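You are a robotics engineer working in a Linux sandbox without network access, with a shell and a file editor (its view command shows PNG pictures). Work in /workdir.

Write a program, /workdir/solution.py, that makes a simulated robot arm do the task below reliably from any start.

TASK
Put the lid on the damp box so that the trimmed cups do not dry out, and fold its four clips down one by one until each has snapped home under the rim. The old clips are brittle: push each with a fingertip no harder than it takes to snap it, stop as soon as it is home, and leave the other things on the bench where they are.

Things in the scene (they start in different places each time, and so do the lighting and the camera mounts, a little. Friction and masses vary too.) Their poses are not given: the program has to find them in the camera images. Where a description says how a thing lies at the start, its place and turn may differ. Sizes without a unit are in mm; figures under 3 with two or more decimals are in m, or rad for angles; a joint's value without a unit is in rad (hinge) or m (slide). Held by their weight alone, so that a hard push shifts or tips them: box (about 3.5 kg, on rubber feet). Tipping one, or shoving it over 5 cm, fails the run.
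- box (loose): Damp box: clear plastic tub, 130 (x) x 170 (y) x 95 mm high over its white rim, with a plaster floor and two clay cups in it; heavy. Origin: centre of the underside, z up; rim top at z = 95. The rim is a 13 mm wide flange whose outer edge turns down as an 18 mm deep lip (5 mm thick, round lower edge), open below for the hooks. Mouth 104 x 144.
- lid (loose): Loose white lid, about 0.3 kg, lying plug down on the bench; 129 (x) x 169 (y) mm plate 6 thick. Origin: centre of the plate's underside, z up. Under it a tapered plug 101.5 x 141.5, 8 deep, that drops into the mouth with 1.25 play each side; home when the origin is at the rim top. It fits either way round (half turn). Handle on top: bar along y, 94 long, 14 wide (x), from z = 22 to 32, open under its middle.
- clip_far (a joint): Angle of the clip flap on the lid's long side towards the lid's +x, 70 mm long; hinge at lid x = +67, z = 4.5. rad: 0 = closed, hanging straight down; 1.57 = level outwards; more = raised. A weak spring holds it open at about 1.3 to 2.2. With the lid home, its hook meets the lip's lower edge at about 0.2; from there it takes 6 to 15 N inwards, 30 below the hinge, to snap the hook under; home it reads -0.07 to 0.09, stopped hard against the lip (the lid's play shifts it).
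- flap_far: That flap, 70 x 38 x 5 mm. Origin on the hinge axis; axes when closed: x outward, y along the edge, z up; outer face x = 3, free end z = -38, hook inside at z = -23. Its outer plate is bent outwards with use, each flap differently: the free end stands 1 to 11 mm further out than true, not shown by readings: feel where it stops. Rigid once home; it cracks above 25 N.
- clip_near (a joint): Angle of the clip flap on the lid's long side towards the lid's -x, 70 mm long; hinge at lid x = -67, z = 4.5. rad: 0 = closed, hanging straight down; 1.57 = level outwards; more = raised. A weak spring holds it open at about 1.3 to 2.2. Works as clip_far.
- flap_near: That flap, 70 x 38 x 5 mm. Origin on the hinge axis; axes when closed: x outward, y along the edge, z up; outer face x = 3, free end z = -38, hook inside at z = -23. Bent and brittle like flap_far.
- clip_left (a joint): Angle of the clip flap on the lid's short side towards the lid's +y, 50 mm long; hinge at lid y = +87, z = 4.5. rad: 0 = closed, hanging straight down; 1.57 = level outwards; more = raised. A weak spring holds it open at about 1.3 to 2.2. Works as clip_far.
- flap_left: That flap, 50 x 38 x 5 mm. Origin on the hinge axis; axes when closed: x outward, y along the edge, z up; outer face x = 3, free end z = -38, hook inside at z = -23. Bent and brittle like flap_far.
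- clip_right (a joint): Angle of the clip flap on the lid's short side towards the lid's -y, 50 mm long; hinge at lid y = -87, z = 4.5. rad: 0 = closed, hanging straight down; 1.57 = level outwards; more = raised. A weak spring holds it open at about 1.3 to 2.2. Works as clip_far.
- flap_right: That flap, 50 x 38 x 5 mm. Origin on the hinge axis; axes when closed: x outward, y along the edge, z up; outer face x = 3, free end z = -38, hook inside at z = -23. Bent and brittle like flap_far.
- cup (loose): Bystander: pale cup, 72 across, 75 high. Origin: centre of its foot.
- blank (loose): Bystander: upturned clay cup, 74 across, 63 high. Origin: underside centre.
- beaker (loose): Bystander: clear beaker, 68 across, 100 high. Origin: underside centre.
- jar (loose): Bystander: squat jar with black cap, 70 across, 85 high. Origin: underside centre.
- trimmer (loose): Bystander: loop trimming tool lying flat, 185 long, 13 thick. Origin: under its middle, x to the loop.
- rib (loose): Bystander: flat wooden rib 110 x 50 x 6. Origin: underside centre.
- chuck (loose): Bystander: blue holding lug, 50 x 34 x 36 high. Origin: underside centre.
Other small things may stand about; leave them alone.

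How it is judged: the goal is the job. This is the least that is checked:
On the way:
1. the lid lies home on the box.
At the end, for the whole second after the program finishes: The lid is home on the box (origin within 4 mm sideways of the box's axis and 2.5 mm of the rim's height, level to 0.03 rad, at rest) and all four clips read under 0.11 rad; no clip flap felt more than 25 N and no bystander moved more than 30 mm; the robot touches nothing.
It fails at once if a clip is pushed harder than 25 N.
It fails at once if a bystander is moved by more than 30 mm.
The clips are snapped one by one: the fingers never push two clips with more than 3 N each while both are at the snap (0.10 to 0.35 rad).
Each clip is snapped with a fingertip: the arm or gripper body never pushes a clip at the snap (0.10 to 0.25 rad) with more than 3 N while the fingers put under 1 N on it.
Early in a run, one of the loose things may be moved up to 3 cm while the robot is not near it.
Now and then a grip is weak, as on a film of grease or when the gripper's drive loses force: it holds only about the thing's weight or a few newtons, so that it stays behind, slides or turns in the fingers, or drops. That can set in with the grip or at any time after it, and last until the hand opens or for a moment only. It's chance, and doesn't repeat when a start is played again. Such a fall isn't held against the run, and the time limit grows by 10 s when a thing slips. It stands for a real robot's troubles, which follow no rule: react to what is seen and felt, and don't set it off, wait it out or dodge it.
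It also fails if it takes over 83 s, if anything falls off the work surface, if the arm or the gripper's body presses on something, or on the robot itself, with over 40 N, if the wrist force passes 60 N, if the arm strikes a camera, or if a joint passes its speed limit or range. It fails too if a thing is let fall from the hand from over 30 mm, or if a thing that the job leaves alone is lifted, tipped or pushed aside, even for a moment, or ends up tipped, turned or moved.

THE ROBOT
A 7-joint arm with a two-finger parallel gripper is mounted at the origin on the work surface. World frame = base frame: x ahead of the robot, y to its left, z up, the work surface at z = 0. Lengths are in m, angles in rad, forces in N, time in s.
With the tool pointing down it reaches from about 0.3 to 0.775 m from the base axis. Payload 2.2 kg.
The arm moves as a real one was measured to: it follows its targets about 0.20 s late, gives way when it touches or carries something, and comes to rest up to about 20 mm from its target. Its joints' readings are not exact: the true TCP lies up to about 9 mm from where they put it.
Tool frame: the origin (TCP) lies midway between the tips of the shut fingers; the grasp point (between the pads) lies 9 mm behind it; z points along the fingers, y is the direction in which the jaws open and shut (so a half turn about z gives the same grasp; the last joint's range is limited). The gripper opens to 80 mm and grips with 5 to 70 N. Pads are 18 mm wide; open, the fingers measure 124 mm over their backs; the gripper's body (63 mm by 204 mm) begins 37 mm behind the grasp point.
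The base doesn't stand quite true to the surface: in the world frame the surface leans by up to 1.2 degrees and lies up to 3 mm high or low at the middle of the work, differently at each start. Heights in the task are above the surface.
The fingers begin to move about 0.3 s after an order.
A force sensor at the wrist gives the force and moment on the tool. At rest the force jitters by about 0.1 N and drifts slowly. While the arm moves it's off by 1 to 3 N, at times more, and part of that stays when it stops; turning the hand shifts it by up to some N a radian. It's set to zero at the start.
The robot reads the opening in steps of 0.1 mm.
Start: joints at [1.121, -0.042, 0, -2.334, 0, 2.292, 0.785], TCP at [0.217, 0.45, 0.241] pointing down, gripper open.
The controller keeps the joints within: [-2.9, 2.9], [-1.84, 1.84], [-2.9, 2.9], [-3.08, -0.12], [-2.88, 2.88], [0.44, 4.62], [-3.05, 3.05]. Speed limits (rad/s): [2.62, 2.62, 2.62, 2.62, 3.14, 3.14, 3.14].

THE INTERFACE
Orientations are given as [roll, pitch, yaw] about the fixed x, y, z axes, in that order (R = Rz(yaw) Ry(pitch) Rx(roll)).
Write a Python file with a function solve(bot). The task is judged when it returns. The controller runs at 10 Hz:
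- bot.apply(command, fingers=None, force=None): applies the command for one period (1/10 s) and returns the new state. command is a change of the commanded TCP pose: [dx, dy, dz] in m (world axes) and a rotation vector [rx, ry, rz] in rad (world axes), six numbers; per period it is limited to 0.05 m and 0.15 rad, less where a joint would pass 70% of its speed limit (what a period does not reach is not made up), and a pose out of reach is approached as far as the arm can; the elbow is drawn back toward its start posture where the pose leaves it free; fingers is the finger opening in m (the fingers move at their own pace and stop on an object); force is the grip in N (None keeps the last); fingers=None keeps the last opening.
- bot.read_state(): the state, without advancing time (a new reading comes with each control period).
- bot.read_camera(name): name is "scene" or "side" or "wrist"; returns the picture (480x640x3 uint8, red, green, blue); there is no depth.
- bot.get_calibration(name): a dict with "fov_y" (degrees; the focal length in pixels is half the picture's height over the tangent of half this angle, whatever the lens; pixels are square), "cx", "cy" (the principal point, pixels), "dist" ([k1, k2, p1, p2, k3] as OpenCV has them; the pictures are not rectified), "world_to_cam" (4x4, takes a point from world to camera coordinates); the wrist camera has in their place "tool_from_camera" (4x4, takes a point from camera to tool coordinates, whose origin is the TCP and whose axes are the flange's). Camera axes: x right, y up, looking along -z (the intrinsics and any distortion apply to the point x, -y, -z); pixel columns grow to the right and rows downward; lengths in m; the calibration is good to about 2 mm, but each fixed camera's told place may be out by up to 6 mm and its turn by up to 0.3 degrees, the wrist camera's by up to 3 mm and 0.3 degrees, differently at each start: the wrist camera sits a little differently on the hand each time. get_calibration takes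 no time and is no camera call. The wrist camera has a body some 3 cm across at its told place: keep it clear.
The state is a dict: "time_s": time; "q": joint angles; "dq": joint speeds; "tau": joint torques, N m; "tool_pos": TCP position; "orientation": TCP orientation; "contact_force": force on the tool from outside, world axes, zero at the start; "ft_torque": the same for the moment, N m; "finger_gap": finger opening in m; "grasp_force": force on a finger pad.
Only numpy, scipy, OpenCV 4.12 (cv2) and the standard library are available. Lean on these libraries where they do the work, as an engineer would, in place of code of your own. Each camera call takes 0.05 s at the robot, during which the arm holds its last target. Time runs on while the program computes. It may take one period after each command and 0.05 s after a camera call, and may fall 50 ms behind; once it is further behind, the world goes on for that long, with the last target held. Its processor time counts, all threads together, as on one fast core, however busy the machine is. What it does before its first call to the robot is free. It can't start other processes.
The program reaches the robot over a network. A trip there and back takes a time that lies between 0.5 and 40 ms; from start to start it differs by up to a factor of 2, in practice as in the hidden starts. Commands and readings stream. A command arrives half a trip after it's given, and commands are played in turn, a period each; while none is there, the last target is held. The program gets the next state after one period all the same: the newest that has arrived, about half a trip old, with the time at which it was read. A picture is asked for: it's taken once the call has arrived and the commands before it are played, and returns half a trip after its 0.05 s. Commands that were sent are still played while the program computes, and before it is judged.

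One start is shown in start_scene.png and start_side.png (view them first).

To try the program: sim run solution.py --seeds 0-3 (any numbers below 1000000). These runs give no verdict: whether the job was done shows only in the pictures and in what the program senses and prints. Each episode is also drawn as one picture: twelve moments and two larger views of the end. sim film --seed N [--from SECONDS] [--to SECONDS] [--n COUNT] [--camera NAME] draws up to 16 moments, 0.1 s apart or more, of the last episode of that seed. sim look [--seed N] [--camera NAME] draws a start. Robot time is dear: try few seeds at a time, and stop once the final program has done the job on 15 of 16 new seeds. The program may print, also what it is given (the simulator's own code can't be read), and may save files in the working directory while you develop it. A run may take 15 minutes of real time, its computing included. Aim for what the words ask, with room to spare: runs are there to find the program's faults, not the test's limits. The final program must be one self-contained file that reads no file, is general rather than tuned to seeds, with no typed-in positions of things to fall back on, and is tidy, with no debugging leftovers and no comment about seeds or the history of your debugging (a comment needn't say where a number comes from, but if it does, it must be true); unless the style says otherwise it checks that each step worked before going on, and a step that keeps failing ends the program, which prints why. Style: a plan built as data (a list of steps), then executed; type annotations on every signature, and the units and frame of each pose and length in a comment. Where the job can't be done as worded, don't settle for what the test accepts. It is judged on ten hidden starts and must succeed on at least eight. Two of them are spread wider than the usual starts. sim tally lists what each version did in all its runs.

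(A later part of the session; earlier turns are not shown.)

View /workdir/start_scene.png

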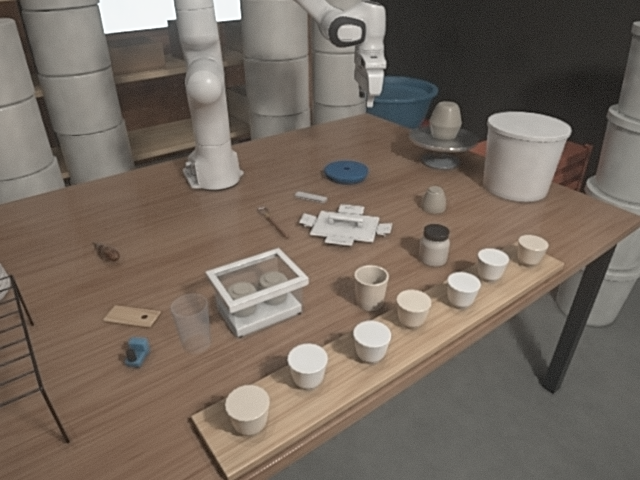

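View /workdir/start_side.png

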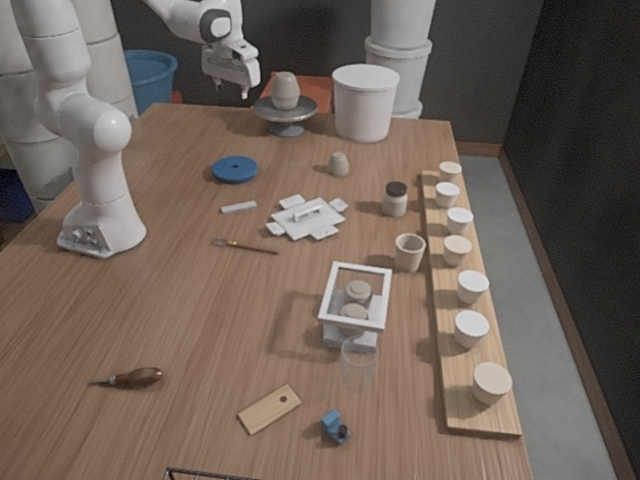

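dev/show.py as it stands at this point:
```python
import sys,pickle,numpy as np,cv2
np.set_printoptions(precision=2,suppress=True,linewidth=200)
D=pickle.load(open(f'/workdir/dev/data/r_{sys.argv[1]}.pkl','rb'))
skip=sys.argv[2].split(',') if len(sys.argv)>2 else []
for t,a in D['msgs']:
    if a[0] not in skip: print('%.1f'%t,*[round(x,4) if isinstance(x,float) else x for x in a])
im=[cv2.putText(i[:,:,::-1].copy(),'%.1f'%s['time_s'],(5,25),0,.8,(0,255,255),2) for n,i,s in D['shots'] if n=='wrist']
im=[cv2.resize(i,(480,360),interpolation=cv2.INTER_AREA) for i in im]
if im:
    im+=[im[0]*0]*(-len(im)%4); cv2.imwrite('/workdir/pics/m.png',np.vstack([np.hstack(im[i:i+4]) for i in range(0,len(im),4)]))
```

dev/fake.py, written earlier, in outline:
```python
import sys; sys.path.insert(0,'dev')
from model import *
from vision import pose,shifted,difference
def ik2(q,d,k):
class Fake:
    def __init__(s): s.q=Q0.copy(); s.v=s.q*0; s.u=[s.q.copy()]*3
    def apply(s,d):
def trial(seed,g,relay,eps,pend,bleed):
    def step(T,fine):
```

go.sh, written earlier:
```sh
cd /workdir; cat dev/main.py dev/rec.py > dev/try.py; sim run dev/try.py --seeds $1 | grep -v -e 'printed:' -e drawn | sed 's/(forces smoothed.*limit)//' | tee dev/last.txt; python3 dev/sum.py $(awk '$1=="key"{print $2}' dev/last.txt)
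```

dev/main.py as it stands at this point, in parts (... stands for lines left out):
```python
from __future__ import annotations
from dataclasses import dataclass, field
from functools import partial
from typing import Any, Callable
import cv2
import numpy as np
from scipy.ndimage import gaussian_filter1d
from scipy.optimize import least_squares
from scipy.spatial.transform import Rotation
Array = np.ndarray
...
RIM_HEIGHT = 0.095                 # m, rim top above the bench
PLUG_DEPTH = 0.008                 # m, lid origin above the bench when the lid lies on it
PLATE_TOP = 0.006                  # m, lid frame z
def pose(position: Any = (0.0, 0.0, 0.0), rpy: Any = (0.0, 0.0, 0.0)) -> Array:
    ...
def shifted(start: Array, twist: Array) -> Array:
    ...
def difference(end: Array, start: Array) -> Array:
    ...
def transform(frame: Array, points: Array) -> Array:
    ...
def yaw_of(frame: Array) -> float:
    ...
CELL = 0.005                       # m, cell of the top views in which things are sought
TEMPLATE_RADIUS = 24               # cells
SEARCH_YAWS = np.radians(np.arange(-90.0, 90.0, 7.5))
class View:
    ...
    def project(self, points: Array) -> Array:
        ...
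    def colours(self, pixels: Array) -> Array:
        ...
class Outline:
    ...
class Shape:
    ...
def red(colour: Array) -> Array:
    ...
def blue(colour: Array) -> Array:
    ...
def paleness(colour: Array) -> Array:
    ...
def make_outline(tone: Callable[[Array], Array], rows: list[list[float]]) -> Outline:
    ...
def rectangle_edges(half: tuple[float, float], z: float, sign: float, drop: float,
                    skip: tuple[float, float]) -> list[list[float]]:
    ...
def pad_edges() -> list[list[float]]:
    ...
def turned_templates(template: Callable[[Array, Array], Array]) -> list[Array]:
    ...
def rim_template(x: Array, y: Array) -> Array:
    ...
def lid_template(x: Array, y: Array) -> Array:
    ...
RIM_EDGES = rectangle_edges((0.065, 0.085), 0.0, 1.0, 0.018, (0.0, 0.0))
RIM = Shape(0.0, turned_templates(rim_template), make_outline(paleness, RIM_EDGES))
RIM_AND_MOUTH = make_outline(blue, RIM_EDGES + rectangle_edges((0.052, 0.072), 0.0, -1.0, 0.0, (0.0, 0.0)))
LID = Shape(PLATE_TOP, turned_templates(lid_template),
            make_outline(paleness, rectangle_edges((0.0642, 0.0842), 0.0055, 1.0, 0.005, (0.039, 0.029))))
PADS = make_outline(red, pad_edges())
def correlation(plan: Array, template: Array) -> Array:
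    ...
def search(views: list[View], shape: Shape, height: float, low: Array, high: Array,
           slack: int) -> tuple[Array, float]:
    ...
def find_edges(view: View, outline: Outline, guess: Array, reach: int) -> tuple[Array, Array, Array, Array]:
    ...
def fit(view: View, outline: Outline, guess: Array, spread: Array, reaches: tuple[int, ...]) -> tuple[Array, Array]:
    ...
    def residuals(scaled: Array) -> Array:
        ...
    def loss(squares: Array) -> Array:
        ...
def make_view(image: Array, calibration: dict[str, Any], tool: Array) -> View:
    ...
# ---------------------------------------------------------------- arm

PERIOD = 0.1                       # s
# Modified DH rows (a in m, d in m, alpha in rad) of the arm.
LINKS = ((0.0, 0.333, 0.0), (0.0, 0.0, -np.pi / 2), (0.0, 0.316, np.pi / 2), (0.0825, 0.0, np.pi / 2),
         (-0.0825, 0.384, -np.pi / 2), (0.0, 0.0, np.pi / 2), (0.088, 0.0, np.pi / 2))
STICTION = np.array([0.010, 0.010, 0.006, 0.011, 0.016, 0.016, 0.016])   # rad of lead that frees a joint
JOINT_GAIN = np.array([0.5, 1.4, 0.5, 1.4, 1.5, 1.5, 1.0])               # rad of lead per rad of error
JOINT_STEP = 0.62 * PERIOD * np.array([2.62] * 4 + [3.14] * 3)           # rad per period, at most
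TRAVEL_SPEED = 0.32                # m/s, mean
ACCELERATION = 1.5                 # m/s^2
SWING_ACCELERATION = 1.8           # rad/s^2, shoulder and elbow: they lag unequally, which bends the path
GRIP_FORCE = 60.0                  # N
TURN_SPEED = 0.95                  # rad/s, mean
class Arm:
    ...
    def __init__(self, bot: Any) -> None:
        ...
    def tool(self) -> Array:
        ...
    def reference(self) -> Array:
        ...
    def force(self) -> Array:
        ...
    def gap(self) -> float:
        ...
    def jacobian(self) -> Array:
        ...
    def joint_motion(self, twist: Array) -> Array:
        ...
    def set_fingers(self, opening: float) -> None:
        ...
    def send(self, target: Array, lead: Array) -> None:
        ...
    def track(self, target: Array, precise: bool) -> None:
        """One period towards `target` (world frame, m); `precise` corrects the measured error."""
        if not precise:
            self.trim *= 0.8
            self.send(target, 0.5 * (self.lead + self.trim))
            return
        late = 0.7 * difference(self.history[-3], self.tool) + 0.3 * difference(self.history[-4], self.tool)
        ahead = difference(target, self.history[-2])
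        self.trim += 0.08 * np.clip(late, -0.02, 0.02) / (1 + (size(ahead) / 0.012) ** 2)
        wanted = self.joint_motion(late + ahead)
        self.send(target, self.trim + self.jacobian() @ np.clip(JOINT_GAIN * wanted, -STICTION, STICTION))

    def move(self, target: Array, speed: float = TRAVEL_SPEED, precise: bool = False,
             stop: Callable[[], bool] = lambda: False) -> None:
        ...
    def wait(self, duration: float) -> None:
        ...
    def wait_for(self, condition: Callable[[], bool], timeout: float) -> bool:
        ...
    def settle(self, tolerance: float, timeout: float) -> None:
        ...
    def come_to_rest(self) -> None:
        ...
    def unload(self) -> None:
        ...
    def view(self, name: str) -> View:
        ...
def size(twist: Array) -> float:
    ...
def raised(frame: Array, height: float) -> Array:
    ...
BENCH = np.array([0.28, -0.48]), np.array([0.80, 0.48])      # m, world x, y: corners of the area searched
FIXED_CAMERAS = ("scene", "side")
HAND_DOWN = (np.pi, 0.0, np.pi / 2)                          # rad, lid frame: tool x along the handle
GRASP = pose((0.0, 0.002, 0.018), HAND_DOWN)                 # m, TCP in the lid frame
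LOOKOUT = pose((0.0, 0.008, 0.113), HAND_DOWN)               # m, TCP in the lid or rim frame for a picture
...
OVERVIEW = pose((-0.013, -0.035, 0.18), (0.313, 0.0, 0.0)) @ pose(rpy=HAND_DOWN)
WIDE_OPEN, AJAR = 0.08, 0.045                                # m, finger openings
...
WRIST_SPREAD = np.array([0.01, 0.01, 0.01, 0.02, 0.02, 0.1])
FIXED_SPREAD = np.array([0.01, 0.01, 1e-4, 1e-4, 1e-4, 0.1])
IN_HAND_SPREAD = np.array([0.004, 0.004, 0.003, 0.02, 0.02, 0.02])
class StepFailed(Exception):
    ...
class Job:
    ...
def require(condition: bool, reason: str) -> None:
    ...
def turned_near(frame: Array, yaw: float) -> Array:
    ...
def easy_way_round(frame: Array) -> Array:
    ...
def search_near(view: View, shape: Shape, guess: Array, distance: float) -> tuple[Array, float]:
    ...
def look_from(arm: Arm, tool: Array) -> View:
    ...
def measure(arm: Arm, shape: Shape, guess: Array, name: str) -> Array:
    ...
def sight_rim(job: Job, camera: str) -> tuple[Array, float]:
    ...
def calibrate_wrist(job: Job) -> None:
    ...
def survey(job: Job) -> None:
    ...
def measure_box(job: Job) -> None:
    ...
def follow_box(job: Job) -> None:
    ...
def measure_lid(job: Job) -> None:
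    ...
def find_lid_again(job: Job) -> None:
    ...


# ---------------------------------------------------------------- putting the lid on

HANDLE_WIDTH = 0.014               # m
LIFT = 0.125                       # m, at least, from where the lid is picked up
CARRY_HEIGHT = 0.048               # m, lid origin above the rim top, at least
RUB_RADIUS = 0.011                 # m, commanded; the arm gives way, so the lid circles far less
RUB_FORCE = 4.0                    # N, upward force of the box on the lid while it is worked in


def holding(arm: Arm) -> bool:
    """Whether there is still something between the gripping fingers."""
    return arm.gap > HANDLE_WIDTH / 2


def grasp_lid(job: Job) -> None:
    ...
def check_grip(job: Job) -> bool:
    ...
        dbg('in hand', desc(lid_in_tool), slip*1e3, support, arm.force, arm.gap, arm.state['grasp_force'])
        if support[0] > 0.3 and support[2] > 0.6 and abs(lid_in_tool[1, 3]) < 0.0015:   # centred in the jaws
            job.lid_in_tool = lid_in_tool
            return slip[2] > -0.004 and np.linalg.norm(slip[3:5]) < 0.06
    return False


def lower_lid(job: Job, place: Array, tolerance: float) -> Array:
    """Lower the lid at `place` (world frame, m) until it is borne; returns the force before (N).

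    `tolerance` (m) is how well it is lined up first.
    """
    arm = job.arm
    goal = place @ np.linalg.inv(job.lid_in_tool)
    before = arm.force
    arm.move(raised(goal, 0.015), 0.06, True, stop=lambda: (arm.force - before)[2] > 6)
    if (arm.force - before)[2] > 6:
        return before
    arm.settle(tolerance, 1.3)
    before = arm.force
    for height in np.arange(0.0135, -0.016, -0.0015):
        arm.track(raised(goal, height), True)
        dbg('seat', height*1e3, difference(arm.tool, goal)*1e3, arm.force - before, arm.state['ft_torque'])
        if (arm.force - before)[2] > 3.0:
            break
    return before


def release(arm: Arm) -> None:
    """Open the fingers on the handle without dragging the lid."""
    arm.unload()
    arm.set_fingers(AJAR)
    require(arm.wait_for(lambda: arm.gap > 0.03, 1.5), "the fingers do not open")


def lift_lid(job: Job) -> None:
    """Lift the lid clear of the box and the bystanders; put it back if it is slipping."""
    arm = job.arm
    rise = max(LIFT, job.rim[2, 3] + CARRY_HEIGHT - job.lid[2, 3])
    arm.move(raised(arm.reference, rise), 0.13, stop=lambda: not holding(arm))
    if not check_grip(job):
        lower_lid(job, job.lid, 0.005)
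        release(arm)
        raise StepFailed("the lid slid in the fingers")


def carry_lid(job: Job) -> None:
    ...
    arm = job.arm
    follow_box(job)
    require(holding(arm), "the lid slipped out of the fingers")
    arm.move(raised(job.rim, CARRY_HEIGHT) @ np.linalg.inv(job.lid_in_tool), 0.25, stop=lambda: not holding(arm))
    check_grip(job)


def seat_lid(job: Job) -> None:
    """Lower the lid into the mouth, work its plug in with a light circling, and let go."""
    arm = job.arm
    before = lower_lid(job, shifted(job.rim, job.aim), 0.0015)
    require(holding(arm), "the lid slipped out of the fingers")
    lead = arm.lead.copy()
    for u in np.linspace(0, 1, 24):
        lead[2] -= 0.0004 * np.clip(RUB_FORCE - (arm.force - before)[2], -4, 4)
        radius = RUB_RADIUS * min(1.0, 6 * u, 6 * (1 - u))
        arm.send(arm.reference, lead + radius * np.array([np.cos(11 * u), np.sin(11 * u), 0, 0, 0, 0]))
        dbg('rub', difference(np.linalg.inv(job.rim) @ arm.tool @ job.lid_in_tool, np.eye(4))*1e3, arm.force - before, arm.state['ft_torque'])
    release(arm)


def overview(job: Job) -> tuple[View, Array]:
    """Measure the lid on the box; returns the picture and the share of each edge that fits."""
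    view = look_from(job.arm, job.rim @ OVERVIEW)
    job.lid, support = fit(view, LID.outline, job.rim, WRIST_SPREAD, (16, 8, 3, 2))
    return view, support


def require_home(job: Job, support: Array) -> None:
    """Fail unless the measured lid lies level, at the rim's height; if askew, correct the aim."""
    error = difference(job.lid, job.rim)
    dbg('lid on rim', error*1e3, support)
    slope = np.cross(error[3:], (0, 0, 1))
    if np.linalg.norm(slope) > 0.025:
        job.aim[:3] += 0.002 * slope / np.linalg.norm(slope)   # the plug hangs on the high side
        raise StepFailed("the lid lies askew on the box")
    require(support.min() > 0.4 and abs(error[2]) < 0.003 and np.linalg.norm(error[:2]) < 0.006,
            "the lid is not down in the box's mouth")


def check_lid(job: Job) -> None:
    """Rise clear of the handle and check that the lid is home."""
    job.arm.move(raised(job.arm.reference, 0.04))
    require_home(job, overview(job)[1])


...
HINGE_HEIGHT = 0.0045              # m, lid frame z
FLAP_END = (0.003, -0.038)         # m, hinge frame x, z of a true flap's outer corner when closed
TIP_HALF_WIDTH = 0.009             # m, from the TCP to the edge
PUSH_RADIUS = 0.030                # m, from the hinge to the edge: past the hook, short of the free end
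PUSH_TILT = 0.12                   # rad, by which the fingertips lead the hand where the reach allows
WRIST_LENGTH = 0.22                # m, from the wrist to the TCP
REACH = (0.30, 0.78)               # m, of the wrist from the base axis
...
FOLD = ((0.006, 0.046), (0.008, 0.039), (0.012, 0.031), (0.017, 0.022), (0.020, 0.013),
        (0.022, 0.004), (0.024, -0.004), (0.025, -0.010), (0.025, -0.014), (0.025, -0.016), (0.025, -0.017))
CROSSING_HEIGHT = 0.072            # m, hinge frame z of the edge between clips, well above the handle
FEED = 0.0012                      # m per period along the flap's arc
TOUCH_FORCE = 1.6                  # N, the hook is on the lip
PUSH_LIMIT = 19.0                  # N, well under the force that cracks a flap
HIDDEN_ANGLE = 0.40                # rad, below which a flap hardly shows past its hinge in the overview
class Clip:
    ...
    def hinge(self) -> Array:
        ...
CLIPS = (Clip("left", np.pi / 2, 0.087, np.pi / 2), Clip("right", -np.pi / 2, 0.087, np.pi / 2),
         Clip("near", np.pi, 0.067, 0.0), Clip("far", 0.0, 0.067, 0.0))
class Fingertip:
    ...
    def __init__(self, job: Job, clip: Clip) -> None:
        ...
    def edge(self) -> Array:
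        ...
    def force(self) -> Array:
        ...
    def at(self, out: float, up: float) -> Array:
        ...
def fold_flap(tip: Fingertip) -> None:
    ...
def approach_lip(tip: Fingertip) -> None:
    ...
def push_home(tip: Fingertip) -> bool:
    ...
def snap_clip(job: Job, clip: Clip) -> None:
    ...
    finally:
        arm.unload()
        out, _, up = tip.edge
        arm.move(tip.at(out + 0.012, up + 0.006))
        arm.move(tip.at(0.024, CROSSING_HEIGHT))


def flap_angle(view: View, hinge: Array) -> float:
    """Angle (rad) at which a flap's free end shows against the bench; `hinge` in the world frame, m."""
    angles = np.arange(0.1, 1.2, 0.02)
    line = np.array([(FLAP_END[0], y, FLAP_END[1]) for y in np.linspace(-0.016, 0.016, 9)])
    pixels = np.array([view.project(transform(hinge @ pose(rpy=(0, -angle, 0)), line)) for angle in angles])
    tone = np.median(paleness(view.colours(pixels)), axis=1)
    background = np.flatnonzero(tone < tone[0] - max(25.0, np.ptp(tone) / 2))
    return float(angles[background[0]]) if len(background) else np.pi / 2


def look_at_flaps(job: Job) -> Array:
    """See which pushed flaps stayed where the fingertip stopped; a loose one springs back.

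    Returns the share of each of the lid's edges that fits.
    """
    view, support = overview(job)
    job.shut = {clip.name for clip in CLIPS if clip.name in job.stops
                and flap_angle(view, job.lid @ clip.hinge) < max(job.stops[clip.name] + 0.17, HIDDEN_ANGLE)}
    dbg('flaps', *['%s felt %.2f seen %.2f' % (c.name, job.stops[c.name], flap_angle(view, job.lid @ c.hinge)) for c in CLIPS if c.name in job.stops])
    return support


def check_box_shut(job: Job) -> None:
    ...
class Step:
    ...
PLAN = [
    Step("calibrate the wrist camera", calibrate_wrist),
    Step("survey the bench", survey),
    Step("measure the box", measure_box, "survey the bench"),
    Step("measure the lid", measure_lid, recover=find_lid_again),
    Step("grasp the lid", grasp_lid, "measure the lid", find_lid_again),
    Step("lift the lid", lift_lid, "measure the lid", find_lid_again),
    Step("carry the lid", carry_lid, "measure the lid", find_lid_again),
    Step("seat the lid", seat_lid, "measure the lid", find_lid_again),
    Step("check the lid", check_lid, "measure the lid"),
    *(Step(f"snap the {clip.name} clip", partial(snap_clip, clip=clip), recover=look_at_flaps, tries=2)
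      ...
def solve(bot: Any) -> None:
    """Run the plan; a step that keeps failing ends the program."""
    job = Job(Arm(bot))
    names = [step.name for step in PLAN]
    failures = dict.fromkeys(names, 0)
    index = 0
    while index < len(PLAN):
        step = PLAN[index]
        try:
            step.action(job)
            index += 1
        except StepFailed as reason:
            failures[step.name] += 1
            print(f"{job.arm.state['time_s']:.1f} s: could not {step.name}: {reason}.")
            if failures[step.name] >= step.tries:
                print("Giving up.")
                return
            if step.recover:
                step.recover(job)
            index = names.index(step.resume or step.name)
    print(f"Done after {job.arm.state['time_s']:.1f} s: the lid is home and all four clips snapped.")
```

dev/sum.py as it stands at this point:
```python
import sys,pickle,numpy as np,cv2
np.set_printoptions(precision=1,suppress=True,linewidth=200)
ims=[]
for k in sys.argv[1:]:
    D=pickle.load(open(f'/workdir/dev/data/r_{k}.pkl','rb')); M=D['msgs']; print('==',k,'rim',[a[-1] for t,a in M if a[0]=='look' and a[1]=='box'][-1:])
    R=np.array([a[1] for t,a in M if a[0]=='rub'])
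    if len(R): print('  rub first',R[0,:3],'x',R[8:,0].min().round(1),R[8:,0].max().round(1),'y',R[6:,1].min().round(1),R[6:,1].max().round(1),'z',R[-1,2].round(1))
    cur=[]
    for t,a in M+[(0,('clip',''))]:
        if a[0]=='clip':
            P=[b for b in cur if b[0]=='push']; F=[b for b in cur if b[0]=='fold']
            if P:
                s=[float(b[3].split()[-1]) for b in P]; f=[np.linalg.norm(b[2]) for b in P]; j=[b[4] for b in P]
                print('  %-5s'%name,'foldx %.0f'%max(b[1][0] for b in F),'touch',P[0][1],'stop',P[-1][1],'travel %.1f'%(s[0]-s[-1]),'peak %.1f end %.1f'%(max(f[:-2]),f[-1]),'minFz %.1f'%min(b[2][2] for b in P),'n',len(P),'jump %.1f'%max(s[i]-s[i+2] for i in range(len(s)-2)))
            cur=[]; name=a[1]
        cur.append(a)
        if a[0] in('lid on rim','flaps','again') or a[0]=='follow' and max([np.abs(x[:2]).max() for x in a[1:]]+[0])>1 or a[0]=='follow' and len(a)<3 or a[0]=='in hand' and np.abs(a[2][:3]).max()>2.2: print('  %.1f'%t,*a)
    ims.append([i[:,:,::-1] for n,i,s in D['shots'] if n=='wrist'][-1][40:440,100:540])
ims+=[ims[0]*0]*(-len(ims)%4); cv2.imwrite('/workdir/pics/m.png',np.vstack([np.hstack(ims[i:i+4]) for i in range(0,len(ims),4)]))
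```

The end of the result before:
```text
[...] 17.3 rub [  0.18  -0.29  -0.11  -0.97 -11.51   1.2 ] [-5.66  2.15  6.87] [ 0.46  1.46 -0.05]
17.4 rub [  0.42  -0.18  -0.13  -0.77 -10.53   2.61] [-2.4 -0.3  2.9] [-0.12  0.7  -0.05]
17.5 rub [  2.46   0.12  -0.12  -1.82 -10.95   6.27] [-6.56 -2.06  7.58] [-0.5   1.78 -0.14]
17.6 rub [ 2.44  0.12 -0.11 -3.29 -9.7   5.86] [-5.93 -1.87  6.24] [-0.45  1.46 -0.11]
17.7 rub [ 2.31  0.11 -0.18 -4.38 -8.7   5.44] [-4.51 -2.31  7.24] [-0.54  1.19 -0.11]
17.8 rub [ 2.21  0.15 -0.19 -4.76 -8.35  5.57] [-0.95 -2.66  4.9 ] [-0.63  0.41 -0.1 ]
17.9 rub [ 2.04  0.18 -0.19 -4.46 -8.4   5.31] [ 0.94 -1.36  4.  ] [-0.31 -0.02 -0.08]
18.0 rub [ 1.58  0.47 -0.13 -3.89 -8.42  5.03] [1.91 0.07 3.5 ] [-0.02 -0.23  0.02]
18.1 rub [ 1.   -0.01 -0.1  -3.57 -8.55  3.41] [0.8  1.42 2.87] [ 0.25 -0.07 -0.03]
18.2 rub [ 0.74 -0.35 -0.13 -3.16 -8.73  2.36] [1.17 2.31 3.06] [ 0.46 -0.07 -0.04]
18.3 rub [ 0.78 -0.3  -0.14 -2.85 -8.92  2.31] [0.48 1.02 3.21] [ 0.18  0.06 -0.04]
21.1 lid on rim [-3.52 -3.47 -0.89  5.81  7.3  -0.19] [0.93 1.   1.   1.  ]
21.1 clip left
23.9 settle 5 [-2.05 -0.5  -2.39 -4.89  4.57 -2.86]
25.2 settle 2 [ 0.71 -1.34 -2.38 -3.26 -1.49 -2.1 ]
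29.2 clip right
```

```bash
cd /workdir; python3 - <<'E'
s=open('dev/main.py').read()
def rep(a,b,n=1):
    global s
    assert s.count(a)>=1,a
    s=s.replace(a,b)
a=s.index("RUB_RADIUS ="); b=s.index("def holding")
s=s[:a]+'''SAG = 0.007                        # m, by which the lid's weight pulls the TCP down
SEAT_OFFSET = pose((0.0007, 0.0012, -0.001))   # m, rim frame: mean place of the seat, as felt with the lid in hand
RUB_STROKE = np.array([0.011, 0.005, 0.0])     # m, rim axes, as commanded; the lid moves far less
RUB_FORCE = 4.5                    # N, upward force of the box on the lid while it is worked in


'''+s[b:]
a=s.index("def lower_lid"); b=s.index("def release")
s=s[:a]+'''def lower_lid(job: Job, place: Array) -> Array:
    """Lower the lid at `place` (world frame, m) until it is borne; returns the force (N) just before.

    The descent does not pause: joints that keep moving hold their line better.
    """
    arm = job.arm
    goal = place @ np.linalg.inv(job.lid_in_tool)
    height = arm.tool[2, 3] - goal[2, 3]
    arm.trim[2] = SAG
    forces = [arm.force] * 4
    while height > -0.016 and holding(arm):
        height -= np.clip(0.12 * (height - 0.012), 0.0012, 0.008)
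        arm.track(raised(goal, height), True)
        forces.append(arm.force)
        dbg('seat', height*1e3, difference(arm.tool, goal)*1e3, arm.force, arm.state['ft_torque'])
        if forces[-1][2] - np.median(forces, axis=0)[2] > 3.0:
            break
    return np.median(forces, axis=0)


'''+s[b:]
rep("lower_lid(job, job.lid, 0.005)","lower_lid(job, job.lid)")
a=s.index("def seat_lid"); b=s.index("def overview")
s=s[:a]+'''def seat_lid(job: Job) -> None:
    """Lower the lid into the mouth and let go. If the plug hangs, rub it lightly to and fro first."""
    arm = job.arm
    seat = shifted(job.rim @ SEAT_OFFSET, job.aim)
    hanging = lower_lid(job, seat)
    lead = arm.lead.copy()
    for time in np.arange(0.0, 5.6, PERIOD):
        require(holding(arm), "the lid slipped out of the fingers")
        dbg('rub', difference(np.linalg.inv(job.rim) @ arm.tool @ job.lid_in_tool, np.eye(4))*1e3, arm.force - hanging, arm.state['ft_torque'])
        if (arm.tool @ job.lid_in_tool)[2, 3] - seat[2, 3] < 0.0012:
            break
        lead[2] -= 0.0004 * np.clip(RUB_FORCE - (arm.force - hanging)[2], -4, 4)
        stroke = RUB_STROKE * np.sin(2 * np.pi * time / np.array([1.4, 5.6, 1.0]))
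        arm.send(arm.reference, lead + np.r_[seat[:3, :3] @ stroke, 0, 0, 0])
    release(arm)


'''+s[b:]
rep('''    """Rise clear of the handle and check that the lid is home."""
    job.arm.move(raised(job.arm.reference, 0.04))
''','''    """Check from above that the lid is home."""
''')
rep("abs(error[2]) < 0.003 and np.linalg.norm(error[:2]) < 0.006","-0.006 < error[2] < 0.003 and np.linalg.norm(error[:2]) < 0.009")
a=s.index("def flap_angle"); b=s.index("def look_at_flaps")
s=s[:a]+'''def stands_out(view: View, lid: Array, clip: Clip, angle: float) -> bool:
    """Whether the lid's white shows where the flap's end would be at `angle` (rad); `lid`: world frame, m."""
    def colour_along(frame: Array, x: float, z: float) -> Array:
        """Median RGB along a short line through x, z (m) of `frame` (world frame, m)."""
        line = np.array([(x, y, z) for y in np.linspace(-0.016, 0.016, 9)])
        return np.median(view.colours(view.project(transform(frame, line))[None])[0], axis=0) + 1.0

    plate = colour_along(lid @ clip.hinge, -0.02, 0.0)
    end = colour_along(lid @ clip.hinge @ pose(rpy=(0, -angle, 0)), *FLAP_END)
    dbg('flaps', clip.name, angle, plate, end)
    return bool(blue(end) / red(end) > 0.92 * blue(plate) / red(plate) and blue(end) > 0.6 * blue(plate))


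'''+s[b:]
rep("and flap_angle(view, job.lid @ clip.hinge) < max(job.stops[clip.name] + 0.17, HIDDEN_ANGLE)}","and not stands_out(view, job.lid, clip, max(job.stops[clip.name] + 0.17, HIDDEN_ANGLE))}")
a=s.index("    dbg('flaps', *["); b=s.index("    return support\n")
s=s[:a]+s[b:]
rep("if failures[step.name] >= step.tries:",'if failures[step.name] >= step.tries or job.arm.state["time_s"] > LAST_RETRY:')
rep("PLAN = [","LAST_RETRY = 68.0                  # s, after which no retry could finish in time\n\nPLAN = [")
open('dev/main.py','w').write(s)
t=open('dev/sum.py').read()
a=t.index("    if len(R)"); b=t.index("    cur=[]\n")
t=t[:a]+"""    if len(R): print('  rub n',len(R),'first',R[0,:3],'last',R[-1,:3])
"""+t[b:]
t=t.replace("a[0] in('lid on rim','flaps','again')","a[0] in('lid on rim','again')").replace("        cur.append(a)\n","        cur.append(a)\n        if a[0]=='flaps': print('  [%s %.2f %.2f]'%(a[1],a[2],a[4][2]/a[4][0]/(a[3][2]/a[3][0])),end='')\n")
open('dev/sum.py','w').write(t)
E
bash dev/go.sh 10,2,9,12
```

View /workdir/pics/m.png

```text
seed 10: ran (55.94 s, 0.88 s of it while the program computed)
  peaks : {'wrist_N': 8.92, 'joint_speed': 0.54}
    The box has been moved.
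    Done after 54.6 s: the lid is home and all four clips snapped.
    key 354686 t 54.5583
seed 2: ran (56.05 s, 1.04 s of it while the program computed)
  peaks : {'wrist_N': 8.62, 'joint_speed': 0.65}
    Done after 54.7 s: the lid is home and all four clips snapped.
    key 317404 t 54.6083
seed 9: ran (57.42 s, 1.04 s of it while the program computed)
  peaks : {'wrist_N': 8.85, 'joint_speed': 0.54}
    Done after 56.1 s: the lid is home and all four clips snapped.
    key 345085 t 55.9917
seed 12: ran (55.67 s, 1.0 s of it while the program computed)
  peaks : {'wrist_N': 10.43, 'joint_speed': 0.53}
    Done after 54.4 s: the lid is home and all four clips snapped.
    key 311648 t 54.2833
4 run
== 354686 rim [array([669.6,  19.4, 100.6,  -0.5,   0.5, -11.6])]
  rub n 1 first [ 0.9  1.2 -1.5] last [ 0.9  1.2 -1.5]
  10.6 follow [-14.1  10.4   0.   -0.   -0.    1.5] [ 1.5 -0.1 -0.   0.  -0.  20.2]
  18.8 lid on rim [ -0.8  -2.   -2.1 -14.6   0.5  -3.9] [1. 1. 1. 1.]
  left  foldx 24 touch [ 17.5  -1.7 -23.9] stop [ 11.7  -2.8 -28.5] travel 7.2 peak 6.0 end 6.1 minFz 2.0 n 13 jump 3.6
  right foldx 25 touch [  8.   -1.6 -29.1] stop [  1.3  -1.5 -30.7] travel 6.8 peak 6.2 end 7.8 minFz 0.2 n 16 jump 3.3
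  near  foldx 28 touch [ 15.4  -0.  -25.6] stop [ 10.   -0.1 -28.7] travel 6.2 peak 4.9 end 8.5 minFz 0.3 n 10 jump 2.7
  [left 0.47 0.66]  [right 0.40 0.67]  [near 0.41 0.67]  [far 0.40 0.68]  54.6 lid on rim [-0.7 -2.  -2.4 -6.3  0.6 -4.1] [1. 1. 1. 1.]
  far   foldx 22 touch [ 15.7   1.3 -29.6] stop [  8.1   1.5 -32.9] travel 7.4 peak 6.2 end 6.3 minFz -0.7 n 14 jump 3.8
== 317404 rim [array([473.4, 186.6, 100.5,   0.4,  -0.8, -13.7])]
  rub n 1 first [ 0.7  1.2 -1. ] last [ 0.7  1.2 -1. ]
  9.9 follow [-0.1  0.   0.   0.  -0.   1.4]
  18.8 lid on rim [ 0.4 -1.1 -0.3 -2.3  0.8 -1.6] [1. 1. 1. 1.]
  left  foldx 24 touch [ 18.   -1.4 -23.9] stop [ 12.8  -2.1 -29.1] travel 7.0 peak 5.4 end 6.4 minFz 1.4 n 14 jump 3.4
  right foldx 23 touch [  9.6  -0.9 -28.6] stop [  2.8  -0.9 -30.8] travel 6.9 peak 5.9 end 7.5 minFz -0.5 n 14 jump 3.0
  near  foldx 25 touch [ 15.3  -0.  -25. ] stop [ 10.4  -0.2 -27.6] travel 5.7 peak 4.7 end 8.3 minFz 1.6 n 10 jump 2.5
  [left 0.49 0.62]  [right 0.40 0.62]  [near 0.43 0.62]  [far 0.40 0.65]  54.6 lid on rim [ 0.4 -1.2 -0.3  3.4  1.4 -0.8] [1. 1. 1. 1.]
  far   foldx 24 touch [ 13.3   2.3 -29.1] stop [  5.6   2.5 -31.9] travel 7.6 peak 7.0 end 7.6 minFz 1.1 n 17 jump 3.5
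== 345085 rim [array([ 446.8, -219.4,  100.3,   -0.8,    0.9,   10. ])]
  rub n 35 first [0.7 2.1 4.1] last [ 2.5  2.2 -0.3]
  21.4 lid on rim [-2.7 -1.3 -0.3 -0.6  7.7 -0.6] [1. 1. 1. 1.]
  left  foldx 24 touch [ 13.2   0.5 -26.8] stop [  6.4   0.5 -29.2] travel 7.3 peak 7.0 end 8.5 minFz 2.2 n 14 jump 3.8
  right foldx 22 touch [ 16.    1.2 -25.7] stop [ 11.    1.9 -29.5] travel 6.0 peak 4.8 end 4.6 minFz 2.2 n 10 jump 3.2
  near  foldx 24 touch [ 13.2  -0.7 -26.5] stop [  8.   -0.8 -29.4] travel 5.9 peak 4.2 end 7.2 minFz 1.1 n 10 jump 2.8
  [left 0.40 0.70]  [right 0.43 0.74]  [near 0.40 0.76]  [far 0.40 0.71]  56.0 lid on rim [-2.7 -1.4 -0.4  0.   8.3 -0.7] [0.9 1.  1.  1. ]
  far   foldx 24 touch [ 16.5  -1.7 -27.3] stop [  9.   -1.4 -30.7] travel 7.7 peak 6.2 end 6.8 minFz 1.2 n 17 jump 3.8
== 311648 rim [array([ 535.6, -132.2,  101. ,   -1.2,   -0.9,  -10.7])]
  rub n 1 first [ 0.9  2.2 -0.3] last [ 0.9  2.2 -0.3]
  19.3 lid on rim [-2.3 -1.8 -1.6  7.   0.3  4.8] [1. 1. 1. 1.]
  left  foldx 25 touch [ 15.   -0.7 -25.6] stop [  8.1  -0.6 -28.3] travel 7.5 peak 6.3 end 7.5 minFz 1.1 n 16 jump 3.2
  right foldx 23 touch [ 10.7   0.5 -27.6] stop [  4.6   0.6 -30.1] travel 6.6 peak 4.8 end 5.4 minFz 0.4 n 14 jump 3.0
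  near  foldx 27 touch [  9.8   0.  -27.9] stop [  3.8   0.1 -29.9] travel 6.3 peak 5.4 end 10.2 minFz 1.7 n 11 jump 3.0
  [left 0.40 0.62]  [right 0.40 0.66]  [near 0.40 0.61]  [far 0.40 0.64]  54.3 lid on rim [-2.4 -2.4 -1.7  7.1 -1.5  4.6] [1. 1. 1. 1.]
  far   foldx 22 touch [ 14.4   0.6 -30.7] stop [  6.7   0.9 -33.3] travel 7.2 peak 5.4 end 6.1 minFz -0.4 n 14 jump 3.5
```

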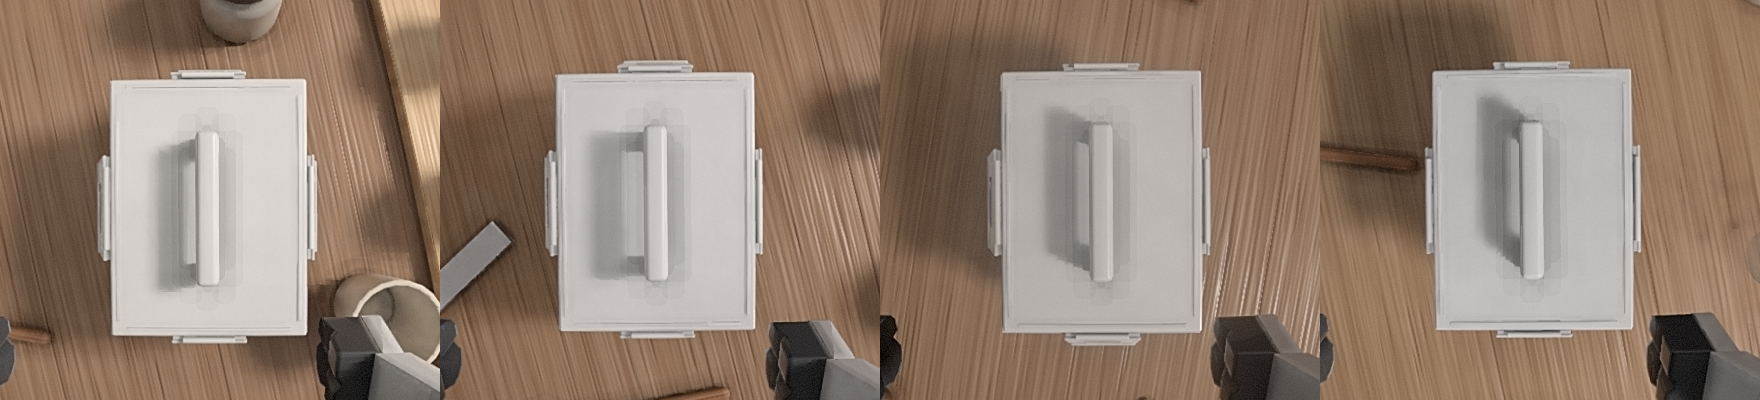

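```bash
cd /workdir; python3 dev/show.py 345085 fold,near,push | awk '$1>9 && $1<22'| cut -c1-150; python3 dev/show.py 354686 | grep -e sight -e follow; python3 dev/show.py 317404 | grep -e sight -e follow;  python3 -c "
import pickle,cv2,numpy as np
im=[]
for k in ('354686','317404'):
  D=pickle.load(open(f'dev/data/r_{k}.pkl','rb'))
  W=[i[:,:,::-1] for n,i,s in D['shots'] if n!='wrist']; im.append(np.hstack([cv2.resize(w[100:340,200:520],None,fx=1.5,fy=1.5) for w in W[2:6]]))
cv2.imwrite('pics/m.png',np.vstack(im))"
```

View /workdir/pics/m.png

```text
10.3 in hand [ -1.5  -0.   18.1 179.9   0.1  89.9] [-1.19  0.03 -0.64  1.56  4.93  0.38] [0.57 0.4  0.81 0.  ] [-0.49  0.79 -3.68] 0.0135 59.9986
10.3 sight scene 0.638 [1.   1.   1.   0.99] [ 437.7 -209.2   95.    -0.     0.     9.2]
10.3 sight side 0.7325 [1.   1.   0.62 0.88] [ 442.5 -209.6   95.    -0.     0.     9.8]
10.3 follow [-0.02  0.04  0.   -0.   -0.   -0.49] [-0.03  0.1   0.   -0.   -0.   -0.08]
13.2 in hand [ -1.5   0.   18.  179.8   0.   90. ] [ 0.04  0.04  0.13 -1.81  1.18 -0.46] [0.57 0.38 1.   0.  ] [-0.12 -0.02 -3.82] 0.0135 59.999
13.3 seat 39.4451 [-8.13  4.88 43.15  4.19 22.64 -1.22] [-0.18  0.12 -3.71] [-0.04 -0.04 -0.  ]
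13.4 seat 36.1517 [-7.17  4.4  43.37  4.44 20.18 -2.68] [-0.82  0.39 -3.34] [-0.03 -0.   -0.  ]
13.5 seat 33.2535 [-4.52  3.78 43.05  4.27 13.7  -3.89] [ 0.11  0.32 -3.29] [-0.04 -0.07 -0.01]
13.6 seat 30.7031 [-3.03  3.25 41.03  3.76 11.13 -4.79] [-0.01  0.39 -3.38] [-0.04 -0.06 -0.01]
13.7 seat 28.4587 [-2.69  2.83 37.87  3.67 11.26 -5.21] [-0.06  0.11 -3.61] [-0.05 -0.05  0.  ]
13.8 seat 26.4837 [-3.06  2.81 34.05  4.77 14.17 -4.72] [-0.14  0.19 -3.7 ] [-0.05 -0.04 -0.  ]
13.9 seat 24.7456 [-3.54  2.87 30.05  5.87 17.62 -4.19] [-0.12 -0.05 -3.88] [-0.04 -0.04 -0.  ]
14.0 seat 23.2161 [-3.68  2.86 26.6   6.14 19.46 -3.83] [-0.39  0.33 -3.47] [-0.04 -0.04 -0.01]
14.1 seat 21.8702 [-3.6   2.74 23.97  6.03 19.9  -3.76] [-0.17  0.33 -3.69] [-0.04 -0.04 -0.01]
14.2 seat 20.6702 [-3.36  2.55 22.09  5.78 19.27 -3.84] [-0.05  0.42 -3.73] [-0.04 -0.06 -0.01]
14.3 seat 19.4702 [-3.05  2.38 20.75  5.55 17.99 -3.94] [ 0.17  0.31 -3.91] [-0.04 -0.05  0.  ]
14.4 seat 18.2702 [-2.6   2.13 19.95  5.18 15.9  -3.99] [ 0.02  0.1  -3.79] [-0.04 -0.04 -0.  ]
14.5 seat 17.0702 [-2.1   1.92 19.43  4.82 13.59 -3.88] [ 0.11  0.12 -3.67] [-0.04 -0.04  0.  ]
14.6 seat 15.8702 [-1.72  1.76 18.78  4.69 11.89 -3.77] [-0.03  0.27 -3.58] [-0.04 -0.03  0.  ]
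14.7 seat 14.6702 [-1.57  1.69 17.62  4.86 11.28 -3.73] [-0.22  0.25 -3.63] [-0.05 -0.04 -0.  ]
14.8 seat 13.4702 [-1.53  1.69 15.95  5.2  11.43 -3.75] [-0.45  0.26 -3.5 ] [-0.04 -0.03 -0.01]
14.9 seat 12.2702 [-1.53  1.65 14.06  5.45 11.63 -3.8 ] [-0.03  0.43 -3.53] [-0.04 -0.03 -0.  ]
15.0 seat 11.0702 [-1.32  1.61 12.49  5.42 10.97 -3.68] [ 0.08  0.43 -3.71] [-0.05 -0.02 -0.  ]
15.1 seat 9.8702 [-0.87  1.44 11.59  5.    9.05 -3.58] [-0.12  0.33 -3.65] [-0.04 -0.03 -0.  ]
15.2 seat 8.6702 [-0.35  1.26 11.23  4.51  6.57 -3.55] [-0.18  0.27 -3.45] [-0.05 -0.02 -0.  ]
15.3 seat 7.4702 [ 0.09  1.1  10.98  4.22  4.49 -3.54] [-0.21  0.28 -3.67] [-0.04 -0.02 -0.  ]
15.4 seat 6.2702 [ 0.19  1.04 10.12  4.46  3.93 -3.66] [-0.04  0.51 -3.43] [-0.05 -0.02 -0.01]
15.5 seat 5.0702 [ 0.02  1.09  8.44  5.12  4.75 -3.81] [ 0.01  0.25 -3.59] [-0.04 -0.02 -0.  ]
15.6 seat 3.8702 [-0.27  1.15  6.21  5.77  6.07 -3.88] [ 0.01  0.3  -3.18] [-0.05 -0.01 -0.01]
15.7 seat 2.6702 [-0.19  0.81  5.08  5.68  5.18 -3.89] [-0.42  0.47 -0.79] [0.24 0.13 0.  ]
15.8 seat 1.4702 [-0.01  0.83  5.1   6.03  4.25 -3.38] [-0.94  0.78 -0.35] [0.23 0.28 0.04]
15.8 rub [ 0.69  2.06  4.11  6.73  3.18 -3.23] [-0.82  0.5   3.29] [0.23 0.28 0.04]
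15.9 rub [ 0.88  2.08  4.12  6.87  2.27 -2.54] [-0.98  0.39  3.18] [0.19 0.33 0.06]
16.0 rub [ 0.89  2.05  4.03  7.03  1.47 -2.55] [-1.09  0.21  3.32] [0.19 0.34 0.05]
16.1 rub [ 1.21  2.17  4.06  7.04  0.38 -2.25] [-1.35 -0.85  3.51] [-0.05  0.44  0.1 ]
16.2 rub [ 2.16  2.6   4.14  6.29 -1.71 -0.71] [-1.27 -1.33  3.84] [-0.14  0.4   0.09]
16.3 rub [ 2.36  2.66  4.15  6.1  -1.96  0.15] [-3.71 -1.79  5.06] [-0.27  0.89  0.07]
16.4 rub [ 2.32  2.68  4.1   6.23 -1.9   0.64] [-3.93 -2.    5.84] [-0.26  0.92  0.05]
16.5 rub [ 2.28  2.65  4.07  6.35 -1.93  0.98] [-3.25 -1.78  5.46] [-0.22  0.79  0.04]
16.6 rub [ 2.26  2.62  4.06  6.56 -2.04  1.08] [-2.32 -1.38  4.91] [-0.1   0.64  0.03]
16.7 rub [ 2.19  2.6   4.    6.91 -2.24  0.93] [-0.86 -0.96  3.9 ] [-0.01  0.3   0.03]
16.8 rub [ 2.02  2.43  3.7   6.32 -3.84  0.18] [ 0.68 -0.47  4.72] [ 0.12  0.04 -0.  ]
16.9 rub [ 1.69  2.17  3.23  5.21 -6.09 -0.78] [1.63 0.01 5.91] [ 0.33 -0.13 -0.09]
17.0 rub [ 1.39  2.01  3.17  4.21 -8.38 -1.67] [ 2.36 -0.09  6.17] [ 0.42 -0.27 -0.15]
17.1 rub [  1.24   2.07   3.62   3.46 -10.51  -2.  ] [ 2.82 -0.12  5.47] [ 0.33 -0.35 -0.18]
17.2 rub [  1.42   2.28   3.97   3.37 -11.56  -1.7 ] [ 2.11 -0.63  4.93] [ 0.17 -0.25 -0.12]
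17.3 rub [  1.69   2.48   4.02   3.15 -11.94  -0.59] [ 1.97 -1.65  4.85] [-0.04 -0.18 -0.07]
17.4 rub [  2.05   2.77   4.08   2.51 -12.03   1.76] [ 0.79 -1.99  5.2 ] [-0.14  0.08  0.01]
17.5 rub [  2.34   2.92   4.17   1.56 -11.66   4.54] [-1.27 -2.49  5.11] [-0.28  0.56 -0.03]
17.6 rub [  2.46   2.91   4.24   1.08 -11.55   5.83] [-2.79 -2.64  4.99] [-0.35  0.92 -0.07]
17.7 rub [  2.57   2.91   4.31   0.77 -11.56   6.71] [-3.67 -2.45  4.95] [-0.35  1.13 -0.09]
17.8 rub [  2.55   2.92   4.29   0.77 -11.5    7.15] [-3.73 -2.17  5.16] [-0.31  1.13 -0.11]
17.9 rub [  2.52   2.86   4.28   0.94 -11.64   7.  ] [-3.67 -1.66  5.2 ] [-0.17  1.09 -0.11]
18.0 rub [  2.48   2.8    4.27   1.2  -11.77   6.7 ] [-3.32 -0.41  5.27] [ 0.06  1.01 -0.1 ]
18.1 rub [  2.35   2.74   4.21   1.56 -11.87   6.25] [-2.15  0.22  5.68] [ 0.28  0.74 -0.1 ]
18.2 rub [  2.16   2.66   4.13   1.96 -11.9    5.8 ] [-0.    0.88  5.05] [ 0.39  0.21 -0.08]
18.3 rub [  1.88   2.53   4.01   2.41 -11.84   5.1 ] [1.28 1.16 4.74] [ 0.49 -0.07 -0.14]
18.4 rub [  1.26   2.26   4.02   2.82 -11.81   3.79] [1.7  0.99 4.36] [ 0.52 -0.19 -0.18]
18.5 rub [  0.44   1.89   4.13   3.13 -11.84   2.11] [1.44 1.06 3.88] [ 0.48 -0.16 -0.16]
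18.6 rub [ -0.1    1.58   4.01   3.52 -11.64   0.92] [ 0.72 -0.28  0.24] [-0.12 -0.09  0.04]
18.7 rub [ -0.57   1.69   3.69   3.47 -10.68   1.96] [ 1.38 -0.37  0.26] [-0.14 -0.3   0.01]
18.8 rub [ -0.41   2.05   3.5    3.63 -10.32   3.23] [ 0.07 -0.13  0.13] [-0.06  0.01 -0.  ]
18.9 rub [-0.16  2.22  2.93  3.88 -9.43  4.48] [-0.34 -1.04  0.81] [-0.31  0.06 -0.03]
19.0 rub [ 1.15  2.12  2.04  4.12 -8.87  6.16] [-0.7  -1.26  0.73] [-0.32  0.1  -0.02]
19.1 rub [ 2.16  2.19  0.37  5.23 -7.04  7.62] [-1.86 -0.24  1.06] [-0.12  0.39 -0.12]
19.2 rub [ 2.51  2.16 -0.32  5.64 -6.12  8.35] [-7.61  1.91  7.41] [ 0.23  1.78 -0.13]
21.4 lid on rim [-2.74 -1.29 -0.34 -0.61  7.7  -0.58] [0.95 1.   1.   1.  ]
21.4 clip left
2.8 sight scene 0.6121 [1.   1.   1.   0.55] [667.5  32.6  95.    0.    0.  -12.1]
2.8 sight side 0.7525 [0.75 1.   0.98 0.72] [651.   49.4  95.    0.    0.  -11.8]
10.6 sight scene 0.6419 [1.   1.   1.   0.52] [653.4  42.9  95.    0.    0.  -12. ]
10.6 sight side 0.6082 [0.99 0.51 0.82 0.5 ] [651.8  48.9  95.    0.    0.  -10.6]
10.6 follow [-14.14  10.37   0.    -0.    -0.     1.5 ] [ 1.47 -0.07 -0.01  0.   -0.   20.24]
2.4 sight scene 0.5409 [0.99 0.98 1.   0.27] [462.6 199.8  95.    0.    0.  -12.7]
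2.4 sight side 0.7195 [0.99 0.59 0.95 0.64] [471.9 196.3  95.    0.   -0.  -13.7]
9.9 sight scene 0.5688 [1.   0.97 1.   0.28] [462.5 199.8  95.    0.    0.  -12.6]
9.9 sight side 0.2114 [0.71 0.08 0.43 0.02] [462.8 260.1  95.    0.    0.    6.9]
9.9 follow [-0.06  0.05  0.    0.   -0.    1.39]
```

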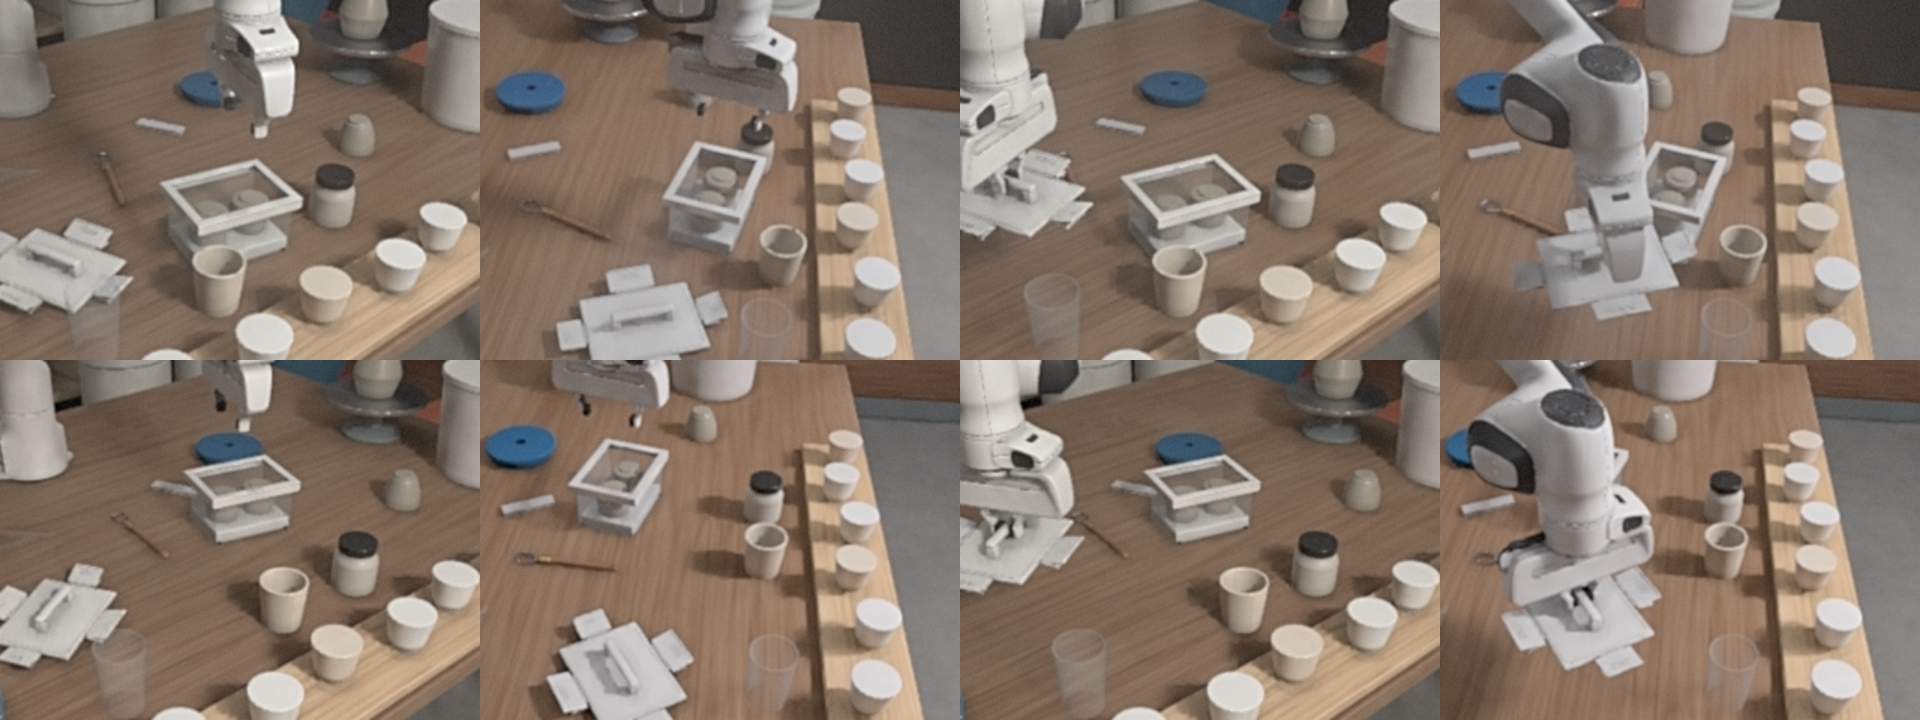

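```bash
cd /workdir; cat > dev/fake4.py <<'E'
import sys; sys.path.insert(0,'dev')
from fake import Fake,fk,np
import re
from multiprocessing import Pool
from scipy.spatial.transform import Rotation
class Bot:
    def __init__(s): s.f=Fake()
    def read_state(s):
        T=fk(s.f.q)[0]; return dict(q=s.f.q,tool_pos=T[:3,3],orientation=Rotation.from_matrix(T[:3,:3]).as_euler('xyz'))
    def apply(s,c,**k): s.f.apply(np.array(c)); return s.read_state()
def run(a):
    g,p1=a
    src=open('dev/main.py').read().replace('self.trim += 0.08','self.trim += %f'%g).replace('[0.5, 1.4, 0.5,','[%f, 1.4, %f,'%(p1,p1)); import types
    m=types.ModuleType('mm'); sys.modules['mm']=m; exec(src,m.__dict__); E=[]
    for seed in range(12):
        rs=np.random.RandomState(seed); arm=m.Arm(Bot()); sg=(-1)**seed
        arm.move(m.pose((rs.uniform(.45,.64),sg*rs.uniform(.05,.3),.16),(np.pi,0,rs.uniform(0,2.5)))); arm.wait(3)
        G=m.pose((rs.uniform(.43,.67),-sg*rs.uniform(.05,.3),.115),(np.pi,0,1.57+rs.uniform(-.3,.3)))
        arm.move(m.raised(G,.048),.25); arm.wait(.6); h=.043
        while h>.0025: h-=np.clip(.12*(h-.012),.0012,.008); arm.track(m.raised(G,h),True)
        E.append(m.difference(arm.tool,G)[[0,1,5]]*1e3)
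    return a,np.mean(E,0).round(2),np.std(E,0).round(2),np.abs(E).max(0).round(2)
for r in Pool(4).map(run,[(g,p) for g in(.08,.13,.18,.25) for p in(.5,.8)]): print(*r)
E
OMP_NUM_THREADS=1 python3 dev/fake4.py
```

```text
(0.08, 0.5) [-0.12 -0.11 -0.49] [0.35 0.3  2.2 ] [0.71 0.78 4.49]
(0.08, 0.8) [-0.11 -0.13 -0.39] [0.38 0.42 2.  ] [0.7  0.98 4.79]
(0.13, 0.5) [-0.25 -0.08 -0.16] [0.38 0.47 1.88] [0.76 0.9  5.04]
(0.13, 0.8) [-0.25 -0.12 -0.18] [0.38 0.71 1.86] [0.81 1.48 5.12]
(0.18, 0.5) [-0.11 -0.04 -0.28] [0.41 0.52 2.25] [0.82 0.89 5.7 ]
(0.18, 0.8) [-0.15 -0.1  -0.35] [0.51 0.85 2.23] [0.96 1.58 5.54]
(0.25, 0.5) [-0.82 -0.01 -0.13] [1.17 0.67 2.55] [2.34 1.33 6.74]
(0.25, 0.8) [-0.94 -0.19 -0.32] [1.29 1.1  2.31] [2.66 2.12 6.37]
```

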